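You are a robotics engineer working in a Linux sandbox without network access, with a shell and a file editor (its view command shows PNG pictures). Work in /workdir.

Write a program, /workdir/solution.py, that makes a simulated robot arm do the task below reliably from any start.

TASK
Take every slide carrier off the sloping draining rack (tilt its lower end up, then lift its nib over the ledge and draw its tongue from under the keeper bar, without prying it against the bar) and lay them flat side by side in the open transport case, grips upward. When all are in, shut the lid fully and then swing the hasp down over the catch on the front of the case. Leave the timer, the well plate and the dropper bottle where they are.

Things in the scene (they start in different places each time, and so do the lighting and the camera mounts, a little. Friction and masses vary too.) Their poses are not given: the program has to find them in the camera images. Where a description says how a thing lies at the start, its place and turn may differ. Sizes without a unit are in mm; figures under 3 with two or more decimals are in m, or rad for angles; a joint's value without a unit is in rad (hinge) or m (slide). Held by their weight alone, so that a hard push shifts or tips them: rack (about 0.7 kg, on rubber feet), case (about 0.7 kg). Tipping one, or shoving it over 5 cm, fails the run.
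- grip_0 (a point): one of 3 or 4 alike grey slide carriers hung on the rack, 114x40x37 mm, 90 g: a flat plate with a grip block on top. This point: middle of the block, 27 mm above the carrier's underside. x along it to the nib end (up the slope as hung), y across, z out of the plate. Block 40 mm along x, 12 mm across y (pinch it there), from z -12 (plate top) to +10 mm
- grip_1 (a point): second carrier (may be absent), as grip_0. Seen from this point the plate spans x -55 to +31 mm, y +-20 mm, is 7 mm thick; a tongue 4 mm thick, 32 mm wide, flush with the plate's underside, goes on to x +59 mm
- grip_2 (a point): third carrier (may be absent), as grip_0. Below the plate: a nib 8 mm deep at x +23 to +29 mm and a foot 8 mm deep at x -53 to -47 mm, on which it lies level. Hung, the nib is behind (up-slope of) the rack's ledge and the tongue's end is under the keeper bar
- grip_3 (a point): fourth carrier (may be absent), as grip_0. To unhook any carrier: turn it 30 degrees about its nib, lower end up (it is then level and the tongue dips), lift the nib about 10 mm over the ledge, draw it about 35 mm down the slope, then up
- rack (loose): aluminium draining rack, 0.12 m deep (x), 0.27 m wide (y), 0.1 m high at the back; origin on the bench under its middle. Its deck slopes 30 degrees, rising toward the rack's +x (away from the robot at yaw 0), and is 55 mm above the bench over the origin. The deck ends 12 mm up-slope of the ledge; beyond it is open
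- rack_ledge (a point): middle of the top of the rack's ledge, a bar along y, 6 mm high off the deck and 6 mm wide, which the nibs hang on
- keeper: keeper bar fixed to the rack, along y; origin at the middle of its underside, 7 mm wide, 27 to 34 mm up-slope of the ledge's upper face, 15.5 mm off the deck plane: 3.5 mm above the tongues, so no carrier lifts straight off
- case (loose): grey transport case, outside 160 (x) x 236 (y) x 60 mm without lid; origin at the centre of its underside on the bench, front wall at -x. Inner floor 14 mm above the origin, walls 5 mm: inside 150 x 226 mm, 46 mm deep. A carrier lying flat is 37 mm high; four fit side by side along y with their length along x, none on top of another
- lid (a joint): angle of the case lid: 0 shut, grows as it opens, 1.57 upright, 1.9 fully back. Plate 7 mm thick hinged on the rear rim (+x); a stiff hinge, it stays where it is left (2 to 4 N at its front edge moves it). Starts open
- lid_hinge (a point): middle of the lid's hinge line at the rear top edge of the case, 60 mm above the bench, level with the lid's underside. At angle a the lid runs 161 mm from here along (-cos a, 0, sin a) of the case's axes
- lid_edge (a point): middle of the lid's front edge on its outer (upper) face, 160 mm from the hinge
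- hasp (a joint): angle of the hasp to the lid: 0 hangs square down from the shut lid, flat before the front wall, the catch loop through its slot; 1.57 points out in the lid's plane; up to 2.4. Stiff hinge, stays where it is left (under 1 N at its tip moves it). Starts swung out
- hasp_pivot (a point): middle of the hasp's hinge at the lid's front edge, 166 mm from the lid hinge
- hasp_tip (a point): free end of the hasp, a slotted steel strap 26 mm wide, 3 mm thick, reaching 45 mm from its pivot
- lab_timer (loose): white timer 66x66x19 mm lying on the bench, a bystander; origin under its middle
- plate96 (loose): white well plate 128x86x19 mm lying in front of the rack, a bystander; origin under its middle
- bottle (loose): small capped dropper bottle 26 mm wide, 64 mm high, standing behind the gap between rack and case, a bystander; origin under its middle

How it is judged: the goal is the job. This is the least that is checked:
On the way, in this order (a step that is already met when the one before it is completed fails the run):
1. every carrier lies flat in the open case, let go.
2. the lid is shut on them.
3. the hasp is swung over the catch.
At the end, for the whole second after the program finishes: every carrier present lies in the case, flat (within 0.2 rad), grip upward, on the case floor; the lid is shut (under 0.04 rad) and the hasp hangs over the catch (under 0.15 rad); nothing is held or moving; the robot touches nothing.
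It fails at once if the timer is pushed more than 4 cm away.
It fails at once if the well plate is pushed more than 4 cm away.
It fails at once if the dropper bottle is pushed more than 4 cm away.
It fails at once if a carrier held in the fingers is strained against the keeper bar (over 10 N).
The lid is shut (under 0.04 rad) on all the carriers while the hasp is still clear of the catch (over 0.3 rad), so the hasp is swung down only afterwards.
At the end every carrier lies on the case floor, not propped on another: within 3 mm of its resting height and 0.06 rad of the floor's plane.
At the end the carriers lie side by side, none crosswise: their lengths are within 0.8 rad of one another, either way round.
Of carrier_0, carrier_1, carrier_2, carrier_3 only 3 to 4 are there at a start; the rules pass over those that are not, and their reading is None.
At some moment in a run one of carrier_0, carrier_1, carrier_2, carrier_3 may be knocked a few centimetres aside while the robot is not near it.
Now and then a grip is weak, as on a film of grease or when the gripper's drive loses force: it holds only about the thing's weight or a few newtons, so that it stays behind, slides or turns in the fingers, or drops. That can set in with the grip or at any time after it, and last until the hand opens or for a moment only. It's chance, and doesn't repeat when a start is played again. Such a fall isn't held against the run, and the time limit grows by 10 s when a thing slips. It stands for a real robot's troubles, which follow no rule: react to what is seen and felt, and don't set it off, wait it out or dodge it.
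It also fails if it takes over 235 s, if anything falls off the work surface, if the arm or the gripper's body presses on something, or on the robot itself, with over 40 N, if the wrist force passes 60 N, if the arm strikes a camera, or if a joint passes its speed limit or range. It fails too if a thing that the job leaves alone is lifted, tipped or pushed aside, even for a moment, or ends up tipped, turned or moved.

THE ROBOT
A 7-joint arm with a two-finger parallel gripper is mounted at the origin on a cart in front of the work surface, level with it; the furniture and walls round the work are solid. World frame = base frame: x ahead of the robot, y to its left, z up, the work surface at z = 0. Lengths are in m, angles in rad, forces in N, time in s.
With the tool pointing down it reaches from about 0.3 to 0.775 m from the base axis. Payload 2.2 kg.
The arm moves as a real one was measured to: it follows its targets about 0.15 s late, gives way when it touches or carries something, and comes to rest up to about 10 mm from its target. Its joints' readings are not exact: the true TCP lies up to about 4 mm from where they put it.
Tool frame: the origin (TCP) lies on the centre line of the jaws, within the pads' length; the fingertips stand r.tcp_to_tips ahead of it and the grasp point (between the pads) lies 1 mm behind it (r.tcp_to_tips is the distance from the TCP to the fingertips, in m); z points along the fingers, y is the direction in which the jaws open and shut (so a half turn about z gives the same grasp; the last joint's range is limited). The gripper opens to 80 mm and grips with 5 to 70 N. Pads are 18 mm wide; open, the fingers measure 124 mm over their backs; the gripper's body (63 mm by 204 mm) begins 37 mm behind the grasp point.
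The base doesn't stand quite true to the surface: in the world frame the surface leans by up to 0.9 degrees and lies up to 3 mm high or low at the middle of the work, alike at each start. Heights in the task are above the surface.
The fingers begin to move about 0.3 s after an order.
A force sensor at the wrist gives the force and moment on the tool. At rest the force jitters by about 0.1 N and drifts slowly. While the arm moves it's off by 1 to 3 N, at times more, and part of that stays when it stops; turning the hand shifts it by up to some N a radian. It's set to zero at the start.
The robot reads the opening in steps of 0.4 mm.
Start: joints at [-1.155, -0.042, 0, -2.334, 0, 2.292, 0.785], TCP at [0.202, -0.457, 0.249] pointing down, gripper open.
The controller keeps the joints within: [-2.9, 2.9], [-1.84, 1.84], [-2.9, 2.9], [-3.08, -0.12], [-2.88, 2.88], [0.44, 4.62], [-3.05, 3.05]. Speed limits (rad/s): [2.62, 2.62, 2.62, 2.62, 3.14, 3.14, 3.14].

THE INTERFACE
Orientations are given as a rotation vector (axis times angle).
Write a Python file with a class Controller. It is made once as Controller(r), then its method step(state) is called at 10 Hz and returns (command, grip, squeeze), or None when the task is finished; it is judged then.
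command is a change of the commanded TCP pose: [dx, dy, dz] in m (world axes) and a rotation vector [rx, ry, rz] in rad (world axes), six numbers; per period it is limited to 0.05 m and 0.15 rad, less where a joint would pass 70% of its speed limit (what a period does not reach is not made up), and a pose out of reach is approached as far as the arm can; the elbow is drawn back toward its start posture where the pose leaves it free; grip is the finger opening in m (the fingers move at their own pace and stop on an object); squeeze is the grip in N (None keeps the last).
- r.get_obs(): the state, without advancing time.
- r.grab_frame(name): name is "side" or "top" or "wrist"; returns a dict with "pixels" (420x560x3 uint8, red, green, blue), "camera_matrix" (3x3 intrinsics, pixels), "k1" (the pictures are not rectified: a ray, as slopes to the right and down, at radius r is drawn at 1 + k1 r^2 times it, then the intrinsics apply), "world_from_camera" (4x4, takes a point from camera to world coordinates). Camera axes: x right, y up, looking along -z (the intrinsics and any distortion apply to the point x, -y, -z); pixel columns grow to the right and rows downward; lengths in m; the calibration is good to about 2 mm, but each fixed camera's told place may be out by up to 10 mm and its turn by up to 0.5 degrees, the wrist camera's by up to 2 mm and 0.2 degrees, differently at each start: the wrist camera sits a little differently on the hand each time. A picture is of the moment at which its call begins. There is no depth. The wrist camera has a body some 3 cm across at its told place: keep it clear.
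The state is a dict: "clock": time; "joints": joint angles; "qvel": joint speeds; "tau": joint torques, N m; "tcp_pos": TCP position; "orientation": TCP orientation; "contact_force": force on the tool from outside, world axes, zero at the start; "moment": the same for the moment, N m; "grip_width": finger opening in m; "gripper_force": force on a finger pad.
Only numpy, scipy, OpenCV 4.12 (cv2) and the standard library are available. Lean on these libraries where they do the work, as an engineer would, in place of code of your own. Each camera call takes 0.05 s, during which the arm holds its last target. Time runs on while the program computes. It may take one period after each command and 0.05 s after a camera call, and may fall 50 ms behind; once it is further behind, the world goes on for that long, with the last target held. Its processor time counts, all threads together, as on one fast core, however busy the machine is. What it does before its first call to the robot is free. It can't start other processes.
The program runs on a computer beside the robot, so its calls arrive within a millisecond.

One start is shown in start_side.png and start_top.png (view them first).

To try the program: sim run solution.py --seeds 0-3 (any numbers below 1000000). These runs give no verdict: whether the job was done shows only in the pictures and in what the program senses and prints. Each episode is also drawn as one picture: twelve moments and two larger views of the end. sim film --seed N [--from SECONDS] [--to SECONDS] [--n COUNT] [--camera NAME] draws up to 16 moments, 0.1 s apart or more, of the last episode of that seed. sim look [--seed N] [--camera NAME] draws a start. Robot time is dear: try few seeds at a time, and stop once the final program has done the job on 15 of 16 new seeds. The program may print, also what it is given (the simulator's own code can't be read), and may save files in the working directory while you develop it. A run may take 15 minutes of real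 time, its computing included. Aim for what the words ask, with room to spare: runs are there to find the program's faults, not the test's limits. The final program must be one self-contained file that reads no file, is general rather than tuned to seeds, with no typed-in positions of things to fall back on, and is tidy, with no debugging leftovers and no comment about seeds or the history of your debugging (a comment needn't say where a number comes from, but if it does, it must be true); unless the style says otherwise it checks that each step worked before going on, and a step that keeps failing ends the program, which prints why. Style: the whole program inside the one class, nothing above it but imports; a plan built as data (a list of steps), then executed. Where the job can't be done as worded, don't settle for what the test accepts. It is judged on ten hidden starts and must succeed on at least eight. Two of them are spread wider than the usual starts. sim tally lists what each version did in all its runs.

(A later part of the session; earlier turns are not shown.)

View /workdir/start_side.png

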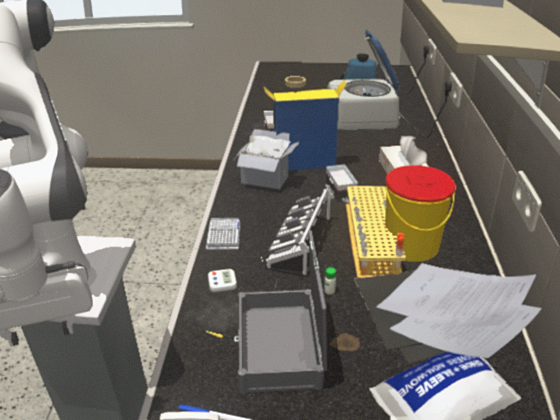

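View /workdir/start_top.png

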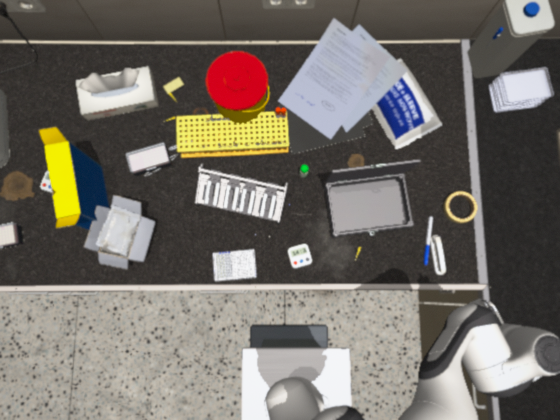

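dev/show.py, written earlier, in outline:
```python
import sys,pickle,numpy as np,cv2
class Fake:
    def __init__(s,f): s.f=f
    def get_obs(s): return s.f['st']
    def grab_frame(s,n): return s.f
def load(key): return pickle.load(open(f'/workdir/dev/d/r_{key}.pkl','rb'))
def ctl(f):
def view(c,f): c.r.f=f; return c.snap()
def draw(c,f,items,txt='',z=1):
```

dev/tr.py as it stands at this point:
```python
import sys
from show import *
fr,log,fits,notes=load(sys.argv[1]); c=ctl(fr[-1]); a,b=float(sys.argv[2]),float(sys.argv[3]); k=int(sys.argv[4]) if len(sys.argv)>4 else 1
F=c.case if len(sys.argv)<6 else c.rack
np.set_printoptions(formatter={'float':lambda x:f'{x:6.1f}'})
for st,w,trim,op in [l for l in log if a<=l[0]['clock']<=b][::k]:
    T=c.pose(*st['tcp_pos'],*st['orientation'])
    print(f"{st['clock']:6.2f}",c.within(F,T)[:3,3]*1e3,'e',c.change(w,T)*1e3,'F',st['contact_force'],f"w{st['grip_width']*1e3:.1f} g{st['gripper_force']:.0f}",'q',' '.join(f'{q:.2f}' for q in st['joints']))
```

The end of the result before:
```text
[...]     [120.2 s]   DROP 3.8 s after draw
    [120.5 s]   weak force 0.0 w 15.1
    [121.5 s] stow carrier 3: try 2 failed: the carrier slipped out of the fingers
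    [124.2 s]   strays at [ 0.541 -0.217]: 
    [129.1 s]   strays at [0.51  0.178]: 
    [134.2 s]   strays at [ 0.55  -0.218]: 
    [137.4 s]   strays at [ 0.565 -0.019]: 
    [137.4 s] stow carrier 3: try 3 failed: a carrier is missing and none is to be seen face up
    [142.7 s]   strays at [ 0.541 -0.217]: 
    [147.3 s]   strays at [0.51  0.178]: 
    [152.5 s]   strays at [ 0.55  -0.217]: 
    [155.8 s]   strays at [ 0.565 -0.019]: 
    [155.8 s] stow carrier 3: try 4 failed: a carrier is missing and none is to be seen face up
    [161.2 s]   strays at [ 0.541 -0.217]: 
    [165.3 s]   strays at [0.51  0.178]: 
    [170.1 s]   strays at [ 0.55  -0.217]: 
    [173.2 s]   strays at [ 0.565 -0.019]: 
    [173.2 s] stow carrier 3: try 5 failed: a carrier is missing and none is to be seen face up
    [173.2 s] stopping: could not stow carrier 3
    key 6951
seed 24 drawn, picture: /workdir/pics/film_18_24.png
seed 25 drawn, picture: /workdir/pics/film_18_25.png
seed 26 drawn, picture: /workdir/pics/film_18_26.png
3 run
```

```bash
cd /workdir/dev; python3 - <<'E'
from show import *
ims=[]
for k,ts in ((2283,(30.7,48.6,68,74,97.3,100)),(887,(47,)),(6951,(14,19,45,50,57.5,78.4,104,122))):
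    fr,log,fits,notes=load(k); c=ctl(fr[0]); T=np.array([f['st']['clock'] for f in fr]); print(T.round(1))
    for t in ts:
        i=int(np.argmin(abs(T-t))); ims.append(draw(c,fr[i],[x[1:] for x in fits if i in x[0] and x[2]>.85],f'{k} {i} {T[i]:.1f}'))
sheet(ims[:9]); sheet(ims[9:],name='../m2.png')
for t,n in load(6951)[3]: print(round(t,1),n)
E
python3 tr.py 6951 13.5 17.5 1 r; python3 tr.py 6951 100.5 104.5 2 r; python3 tr.py 2283 68.5 70.7 2
```

View /workdir/m.png

View /workdir/m2.png

```text
[  0.1   6.3   8.4  10.7  14.3  18.8  19.9  24.   26.2  27.1  30.7  33.6  36.4  40.3  43.3  44.4  48.6  49.5  51.9  54.3  56.9  65.4  68.2  71.9  76.5  81.   82.   86.4  87.7  88.5  92.   96.6  97.3
  99.3 103.2 103.9 106. ]
[  0.1   6.4   8.9  11.8  15.7  18.9  20.3  24.6  27.2  28.2  32.3  36.8  40.   41.3  46.1  47.3  48.   51.1  51.8  55.6  56.5  59.   59.7  64.2  65.4  66.2  69.1  69.8  73.6  74.5  76.9  77.7  80.8
  82.   82.8  85.8  86.5  91.   91.9  94.5  95.2  98.6  99.9 100.6 103.2 104.  108.9 109.8 112.2 112.9]
[  0.1   6.3   8.7  10.3  13.3  14.1  19.   23.3  26.5  28.1  33.2  34.1  36.2  39.9  42.   42.9  45.   47.8  50.   57.5  58.4  59.3  62.7  67.1  70.1  71.8  76.2  77.6  78.4  80.5  83.1  86.3  94.7
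  97.7 100.5 101.9 107.3 111.6 114.7 116.3 120.9 122.3 123.4 124.2 128.4 129.1 133.3 134.2 136.7 137.4 140.8 142.  142.7 146.6 147.4 151.6 152.5 155.1 155.8 159.2 160.4 161.2 164.6 165.3 169.2 170.1
 172.5 173.2]
8.7 seen [-0.8 26.5 29.3] [-0.8 85.7 29.2] [ -1.2 -23.7  29.5] [ -0.9 -91.5  30.4]
10.3 seen [ 0.4 27.9 30. ] [  0.4 -22.2  30.1] [  0.3 -90.5  30.4] [-0.8 85.7 29.2]
13.3 hold True [ 1.494  0.387 -3.094] 0.004 0.97
14.1 hold True [ 1.58   0.421 -3.464] 0.013 0.96
19.0 seen [ -0.5 -22.4  30.2] [-0.2 28.1 29.7] [ -0.3 -99.8  30. ] [-0.8 85.7 29.2]
23.3 hold True [ 1.355  0.426 -1.965] 0.007 0.97
26.5 hold True [ 1.327  0.394 -1.936] 0.011 0.97
28.1 hold True [ 1.32   0.41  -1.914] 0.010 0.97
33.2 seen [ 13.6 -36.3  43.4]
34.1 seen [ 13.5 -36.3  43.4]
39.9 hold True [-0.084  0.344  0.284] 0.005 0.98
42.0 seen [ 14.5 -39.6  42. ]
42.9 seen [ 14.1 -39.1  43.3]
47.8 hold True [0.041 0.383 0.827] 0.003 0.96
50.0 hold True [0.159 0.495 0.862] 0.002 0.97
50.0 seen 
54.8 touch False [ -6.845 -80.836  34.82 ]
57.5 seen 
58.4 seen [-19.8 -92.   42.1]
59.3 seen [-20.1 -91.7  43. ]
62.7 seen [ -0.4 -22.8  30.7] [-0.2 27.3 30.5] [-0.3 87.  30.5]
67.1 hold True [ 0.31   0.384 -1.515] 0.007 0.96
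70.1 hold True [ 0.223  0.371 -1.262] 0.006 0.97
71.8 hold True [ 0.208  0.404 -1.15 ] 0.001 0.97
76.2 seen [-19.3 -93.7  41.2]
83.1 hold True [-0.045  0.401  5.096] -0.001 0.97
86.3 hold True [-0.061  0.413  5.108] 0.002 0.98
86.3 seen [-19.5 -93.1  41.2]
92.1 touch True [ -8.08  -46.811  40.546]
94.7 seen [-19.3 -93.7  41.2] [ -8.2 -46.1  41.9]
97.7 seen [ 0.1 26.7 30.9] [ 0.3 86.1 30.6]
100.5 hold True [ 1.975  0.269 -2.322] -0.001 0.97
101.9 hold True [ 2.041  0.368 -2.532] 0.021 0.96
107.3 seen [-0.2 86.6 30.5] [-0.1 28.8 30.6]
111.6 hold True [ 1.508  0.417 -2.195] 0.001 0.96
114.7 hold True [ 1.438  0.383 -2.232] 0.013 0.97
116.3 hold True [ 1.399  0.404 -1.991] 0.004 0.97
120.9 hold False [ 1.399  0.404 -1.991] 0.004 0.04
120.9 seen [-19.6 -92.8  41.4] [ -8.7 -51.1  41. ]
122.3 seen [-20.2 -91.7  43.6] [ -9.2 -50.2  42.8]
140.8 seen [-20.1 -91.6  42.9] [ -9.6 -50.4  44.3]
159.2 seen [-20.2 -91.5  43.8] [ -9.5 -50.4  44.6]
 13.54 [ -12.4  -90.9   79.2] e [   1.9   -0.3   -2.5    0.9   -8.6    2.3] F [  -4.7   -1.0    6.5] w11.7 g30 q 0.44 0.52 -0.32 -2.40 -0.24 3.42 -1.92
 13.64 [ -12.4  -90.9   79.2] e [   1.5   -0.2   -2.7    1.6  -15.9    3.3] F [  -4.6   -1.5    5.7] w11.7 g30 q 0.44 0.52 -0.31 -2.40 -0.23 3.42 -1.93
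 13.74 [ -12.3  -90.9   79.3] e [   1.2   -0.2   -3.0    3.7  -26.1    4.3] F [  -4.7   -1.9    4.4] w11.7 g30 q 0.43 0.52 -0.30 -2.40 -0.23 3.42 -1.94
 13.84 [ -12.1  -90.4   79.6] e [   1.0    0.4   -3.3    7.0  -39.2    6.2] F [  -1.9   -1.0    2.0] w11.7 g30 q 0.41 0.51 -0.29 -2.40 -0.22 3.42 -1.95
 13.94 [ -11.2  -89.5   80.3] e [   0.9    0.9    0.7    2.3    5.5    0.8] F [  -0.8    0.1   -0.2] w11.7 g30 q 0.40 0.51 -0.27 -2.39 -0.22 3.41 -1.96
 14.04 [ -10.6  -89.4   80.6] e [   1.4    1.0    1.0    3.2    5.2    2.6] F [  -0.9    0.4    1.5] w11.7 g30 q 0.39 0.51 -0.26 -2.39 -0.21 3.41 -1.97
 14.14 [ -11.1  -89.7   80.1] e [   0.9    0.7    0.5    1.4    5.9    3.5] F [  -1.5    0.1    3.3] w11.7 g30 q 0.39 0.51 -0.26 -2.39 -0.20 3.41 -1.98
 14.29 [ -11.7  -89.9   79.8] e [   0.1    0.5    0.0    0.5    4.7    3.8] F [  -1.2    0.1    3.0] w11.7 g30 q 0.39 0.51 -0.26 -2.40 -0.18 3.41 -2.00
 14.39 [ -11.7  -89.9   79.8] e [  -0.2    0.6   -0.2    1.1    2.4    3.3] F [  -1.7    0.2    3.1] w11.7 g30 q 0.39 0.51 -0.26 -2.40 -0.17 3.41 -2.00
 14.49 [ -11.5  -89.8   79.8] e [  -0.4    0.7   -0.4    2.0    0.1    1.6] F [  -3.7   -0.3    3.8] w11.7 g30 q 0.39 0.51 -0.25 -2.40 -0.16 3.41 -2.01
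 14.59 [ -11.4  -89.8   79.9] e [  -0.6    0.8   -0.6    2.5   -2.3    0.7] F [  -4.5    0.1    4.1] w11.7 g30 q 0.39 0.51 -0.25 -2.40 -0.15 3.41 -2.02
 14.69 [ -11.2  -89.8   80.0] e [  -0.8    0.9   -0.7    2.3   -4.6    1.2] F [  -5.2   -0.0    4.5] w11.7 g30 q 0.39 0.51 -0.25 -2.40 -0.14 3.41 -2.03
 14.79 [ -11.1  -89.9   80.1] e [  -1.0    0.9   -0.9    2.1   -6.9    2.6] F [  -3.9    0.1    3.5] w11.7 g30 q 0.39 0.51 -0.25 -2.40 -0.14 3.41 -2.03
 14.89 [ -10.7  -90.0   80.3] e [  -1.1    0.8   -0.9    2.4   -9.4    4.0] F [  -4.0   -0.1    2.8] w11.7 g30 q 0.39 0.51 -0.24 -2.40 -0.13 3.41 -2.04
 14.99 [  -9.9  -90.2   80.9] e [  -0.6    0.7   -0.6    3.4  -12.8    4.3] F [  -3.4   -0.0    2.9] w11.7 g30 q 0.38 0.51 -0.24 -2.40 -0.12 3.41 -2.05
 15.09 [  -8.8  -90.5   81.5] e [   0.3    0.4   -0.1    4.6  -15.7    3.0] F [  -3.1   -0.1    2.7] w11.7 g30 q 0.38 0.51 -0.24 -2.39 -0.12 3.41 -2.05
 15.19 [  -8.0  -90.8   82.0] e [   1.1    0.2    0.4    5.1  -17.2    1.6] F [  -3.7    0.0    2.9] w11.7 g30 q 0.38 0.51 -0.23 -2.39 -0.11 3.41 -2.06
 15.29 [  -7.8  -90.8   82.1] e [   1.3    0.2    0.5    4.7  -17.3    1.3] F [  -3.2   -0.4    2.8] w11.7 g30 q 0.38 0.51 -0.23 -2.39 -0.10 3.41 -2.06
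 15.39 [  -7.8  -90.8   82.1] e [   1.3    0.2    0.5    3.6  -15.7    1.6] F [  -2.6   -0.1    3.2] w11.7 g30 q 0.38 0.51 -0.23 -2.39 -0.10 3.41 -2.07
 15.49 [  -7.8  -90.7   82.0] e [   1.3    0.2    0.4    2.4  -13.1    1.5] F [  -2.3   -0.1    3.2] w11.7 g30 q 0.38 0.51 -0.23 -2.39 -0.09 3.41 -2.08
 15.59 [  -7.8  -90.7   82.0] e [   1.3    0.2    0.4    1.3  -10.6    1.4] F [  -2.2   -0.1    2.9] w11.7 g30 q 0.38 0.50 -0.23 -2.39 -0.09 3.40 -2.08
 15.69 [  -7.8  -90.8   82.0] e [   1.3    0.2    0.4    0.5   -8.6    1.5] F [  -1.5    0.3    3.5] w11.7 g30 q 0.38 0.50 -0.22 -2.39 -0.08 3.40 -2.09
 15.79 [  -8.0  -90.8   82.0] e [   1.2    0.2    0.4    0.1   -6.5    1.4] F [  -1.7   -0.2    3.5] w11.7 g30 q 0.38 0.50 -0.22 -2.39 -0.08 3.39 -2.09
 15.89 [  -8.1  -90.9   81.9] e [   1.0    0.0    0.3   -0.1   -4.5    0.7] F [  -1.8    0.1    3.9] w11.7 g31 q 0.37 0.50 -0.22 -2.39 -0.07 3.39 -2.09
 15.99 [  -8.2  -91.0   81.9] e [   0.9   -0.0    0.3   -0.1   -3.3    0.3] F [  -1.7    0.5    4.1] w11.7 g31 q 0.37 0.50 -0.22 -2.39 -0.07 3.39 -2.10
 16.09 [  -8.2  -90.9   81.9] e [   0.9    0.0    0.3   -0.2   -3.2    0.2] F [  -2.0    0.2    4.1] w11.7 g31 q 0.37 0.50 -0.22 -2.39 -0.07 3.39 -2.10
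 16.19 [  -8.7  -90.3   81.5] e [   0.4    0.6   -0.1   -0.3   -0.6    0.9] F [  -2.9    1.0    4.2] w18.1 g3 q 0.37 0.50 -0.21 -2.39 -0.06 3.39 -2.10
 16.29 [  -8.9  -89.1   81.3] e [   0.2    1.9   -0.2    0.9   -0.0    1.7] F [  -3.3    1.2    5.1] w27.2 g3 q 0.37 0.50 -0.21 -2.39 -0.06 3.39 -2.11
 16.39 [  -8.9  -89.0   81.4] e [   0.2    1.9   -0.2    0.9   -0.1    1.5] F [  -3.0    1.4    4.3] w29.5 g3 q 0.37 0.50 -0.21 -2.39 -0.06 3.39 -2.11
 16.49 [  -8.7  -89.8   81.4] e [   0.4    1.2   -0.2   -0.1   -0.3    1.2] F [  -3.5    1.4    4.4] w29.9 g3 q 0.37 0.50 -0.21 -2.39 -0.05 3.39 -2.11
 16.59 [  -8.6  -90.3   81.5] e [   0.5    0.6   -0.1   -0.9   -0.5    1.4] F [  -3.8    1.1    4.8] w29.9 g3 q 0.37 0.50 -0.21 -2.39 -0.05 3.39 -2.12
 16.69 [  -8.6  -90.3   81.5] e [   1.1    0.7   -1.2   -0.7   -0.5    1.2] F [  -3.7    1.0    4.5] w29.9 g3 q 0.37 0.50 -0.21 -2.39 -0.05 3.39 -2.12
 16.79 [  -8.6  -90.3   81.5] e [   2.3    0.7   -3.3   -0.4   -0.3    0.2] F [  -2.8    1.1    2.8] w29.9 g2 q 0.37 0.50 -0.21 -2.39 -0.04 3.39 -2.12
 16.89 [  -8.7  -90.7   81.6] e [   4.1    0.4   -6.5   -1.3    1.2   -0.3] F [  -1.4    0.3    0.8] w29.9 g1 q 0.37 0.50 -0.21 -2.39 -0.04 3.38 -2.12
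 16.99 [  -8.9  -91.3   82.1] e [   6.4   -0.2  -10.4   -2.7    3.0   -0.4] F [   0.2   -0.5    0.1] w29.9 g0 q 0.37 0.50 -0.21 -2.39 -0.03 3.38 -2.13
 17.09 [  -9.6  -91.8   84.6] e [   8.1   -0.6  -12.3   -2.7    2.2   -0.2] F [   0.6    0.1   -0.1] w29.9 g0 q 0.37 0.49 -0.21 -2.40 -0.03 3.38 -2.13
 17.19 [ -11.2  -92.2   89.1] e [   9.0   -1.0  -12.1   -1.2    1.0   -0.4] F [   0.7   -0.2    0.3] w29.9 g0 q 0.37 0.47 -0.21 -2.41 -0.03 3.37 -2.14
 17.29 [ -13.6  -92.7   94.8] e [   8.4   -1.4   -9.7    0.9    0.6   -0.6] F [   1.4   -0.9   -0.3] w29.9 g0 q 0.37 0.45 -0.21 -2.42 -0.02 3.37 -2.14
 17.39 [ -16.6  -92.9  100.2] e [   6.6   -1.7   -6.5    3.0    1.5   -0.6] F [   1.6   -0.7    0.8] w29.9 g0 q 0.37 0.43 -0.21 -2.43 -0.02 3.36 -2.15
 17.49 [ -19.7  -92.4  104.4] e [   4.1   -1.2   -3.4    4.8    3.1   -0.1] F [  -0.3   -0.1   -0.1] w29.9 g0 q 0.37 0.41 -0.21 -2.45 -0.02 3.35 -2.15
100.53 [ -12.6   27.5   80.9] e [   2.8    0.8   -0.9   -1.1   -2.8    4.0] F [  -3.9   -0.7    4.5] w11.7 g30 q 0.83 0.59 -0.53 -2.28 -0.48 3.31 -1.44
100.78 [ -12.6   27.4   80.8] e [   2.2    0.6   -1.4    0.5   -7.0    4.3] F [  -4.5   -0.6    7.0] w11.7 g30 q 0.83 0.59 -0.53 -2.28 -0.44 3.31 -1.48
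100.98 [ -12.6   27.7   80.9] e [   1.4    0.7   -2.1    0.1  -20.6    7.4] F [  -2.8   -1.5    5.1] w11.7 g30 q 0.83 0.59 -0.52 -2.28 -0.41 3.31 -1.51
101.18 [ -12.4   29.2   81.1] e [   0.5    2.0   -3.3    2.8  -40.9   14.4] F [  -1.5   -0.9    2.6] w11.7 g30 q 0.82 0.58 -0.50 -2.28 -0.38 3.31 -1.55
101.38 [ -12.0   29.5   82.2] e [  -0.2    2.1   -4.0    2.8  -47.0   10.3] F [  -1.0   -0.8    1.1] w11.7 g30 q 0.76 0.56 -0.44 -2.27 -0.36 3.25 -1.59
101.58 [ -10.2   29.3   84.7] e [   0.9    1.8   -3.4   -0.6  -45.2    4.9] F [   0.1   -0.1   -0.6] w11.7 g30 q 0.67 0.53 -0.35 -2.25 -0.34 3.17 -1.64
101.78 [  -8.2   27.3   87.1] e [   2.0   -2.0    2.4    0.4   28.5   -3.6] F [   1.4   -0.4   -1.3] w11.7 g30 q 0.61 0.51 -0.29 -2.24 -0.32 3.12 -1.67
102.03 [ -11.8   27.7   84.8] e [  -1.6   -1.6    0.1   -3.1   35.9   -0.4] F [   2.2   -0.0   -0.5] w11.7 g30 q 0.62 0.51 -0.29 -2.25 -0.32 3.12 -1.67
102.23 [ -12.1   27.8   84.9] e [  -2.0   -1.1    0.5   -5.8   39.8    2.3] F [   1.7   -0.7   -0.4] w11.7 g30 q 0.64 0.51 -0.31 -2.25 -0.32 3.14 -1.67
102.43 [ -12.1   28.0   83.8] e [  -2.3   -0.4   -0.1   -4.7   29.8    6.1] F [   1.2   -0.0    0.2] w11.7 g30 q 0.69 0.53 -0.36 -2.26 -0.30 3.18 -1.67
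102.63 [ -12.2   28.3   82.8] e [  -2.5    0.3   -0.8   -1.6   19.6    3.9] F [  -0.6   -0.2   -0.2] w11.7 g30 q 0.74 0.54 -0.40 -2.27 -0.27 3.22 -1.67
102.83 [ -11.4   28.3   82.7] e [  -1.9    0.7   -0.6    3.6   10.7   -4.6] F [  -0.8   -0.4   -0.3] w11.7 g30 q 0.77 0.56 -0.43 -2.28 -0.24 3.25 -1.67
103.03 [  -9.1   28.4   83.6] e [   0.3    1.0    0.4    8.1   -4.3  -11.1] F [   0.4    0.0   -0.7] w11.7 g30 q 0.80 0.57 -0.45 -2.28 -0.22 3.27 -1.67
103.23 [  -8.3   28.1   84.1] e [   1.1    0.7    0.8    2.7   -8.2   -2.7] F [  -0.2   -0.2   -1.3] w11.7 g30 q 0.80 0.57 -0.46 -2.28 -0.21 3.28 -1.69
103.43 [  -7.5   26.9   84.5] e [   1.9   -0.5    1.3   -1.2   -9.4    1.3] F [   0.3   -0.4   -0.8] w11.7 g30 q 0.80 0.57 -0.46 -2.28 -0.19 3.28 -1.71
103.63 [  -7.3   25.9   84.7] e [   2.2   -1.4    1.4   -1.7   -9.7   -0.7] F [   0.6   -0.3   -0.9] w11.7 g30 q 0.80 0.57 -0.46 -2.28 -0.18 3.28 -1.73
103.83 [  -8.0   26.6   84.1] e [   1.4   -0.8    0.9   -0.2   -8.2   -1.7] F [  -0.2   -0.4   -0.1] w11.7 g30 q 0.80 0.57 -0.45 -2.28 -0.16 3.28 -1.74
104.03 [  -8.4   28.0   83.9] e [   1.0    0.6    0.6   -0.1   -7.5    1.9] F [  -0.2   -0.5    0.0] w11.7 g30 q 0.80 0.57 -0.45 -2.28 -0.15 3.28 -1.75
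104.23 [  -8.6   28.3   83.7] e [   0.8    0.9    0.5    0.6   -6.9    1.8] F [  -0.2   -0.2    0.8] w11.7 g30 q 0.80 0.57 -0.45 -2.28 -0.14 3.28 -1.76
104.43 [  -8.6   28.3   83.7] e [   0.8    0.9    0.4    0.8   -6.8    1.6] F [  -0.9   -0.0    1.9] w11.7 g30 q 0.80 0.57 -0.44 -2.29 -0.12 3.28 -1.77
 68.61 [ -14.8  393.4  133.6] e [  -0.2   -1.1    3.9  -10.4   -9.5  -11.7] F [   0.5    1.1   -0.1] w29.9 g0 q 0.30 0.29 0.05 -2.31 -1.37 2.88 -0.58
 68.81 [ -12.7  391.5  130.6] e [  -4.8   -1.9   11.3  -15.6   -9.1  -11.0] F [   1.0    1.1    1.1] w29.9 g0 q 0.30 0.30 0.03 -2.31 -1.38 2.88 -0.58
 69.01 [  -6.3  389.5  118.7] e [  -7.7   -2.9   14.1  -15.7   -6.6  -12.7] F [   1.0    0.8    1.0] w29.9 g0 q 0.32 0.34 0.01 -2.28 -1.41 2.90 -0.55
 69.21 [   2.0  389.9  102.9] e [  -3.2   -3.0    4.7  -12.8   -2.6  -11.6] F [   0.9    0.1   -0.1] w29.9 g0 q 0.33 0.40 -0.01 -2.24 -1.45 2.92 -0.51
 69.41 [   6.6  392.5   95.9] e [   1.4   -1.0   -1.6   -7.1   -2.0   -6.9] F [   0.5    0.4   -0.3] w29.9 g0 q 0.34 0.43 -0.03 -2.21 -1.46 2.93 -0.50
 69.61 [   6.7  394.9   95.8] e [  -0.4    1.7    2.3   -4.3   -3.4    2.1] F [   1.0    1.1    0.2] w29.9 g0 q 0.35 0.43 -0.04 -2.21 -1.46 2.94 -0.50
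 69.81 [   8.6  392.9   93.0] e [  -2.4   -0.2    5.9   -3.3   -3.6   -1.0] F [   0.6    0.7    0.2] w29.9 g0 q 0.36 0.44 -0.05 -2.20 -1.47 2.95 -0.49
 70.01 [  12.1  392.3   86.0] e [  -2.2   -0.9    4.5   -1.6   -1.7   -2.1] F [   1.5    1.0   -0.7] w29.9 g0 q 0.36 0.46 -0.07 -2.18 -1.49 2.96 -0.47
 70.21 [  14.8  394.2   79.4] e [  -0.6    0.7    0.3   -0.1   -0.2   -0.2] F [   0.7   -0.0    0.2] w29.9 g0 q 0.37 0.49 -0.07 -2.16 -1.50 2.96 -0.46
 70.41 [  15.9  394.9   77.8] e [   0.1    0.2    0.2    1.4   -0.1    1.6] F [  -1.5    0.2    2.3] w29.9 g2 q 0.38 0.49 -0.08 -2.15 -1.50 2.97 -0.46
 70.61 [  15.8  395.1   77.8] e [   0.0    0.4    0.2   -0.6   -1.2    2.2] F [  -0.2    0.7    1.0] w29.9 g1 q 0.38 0.49 -0.09 -2.15 -1.50 2.97 -0.45
```

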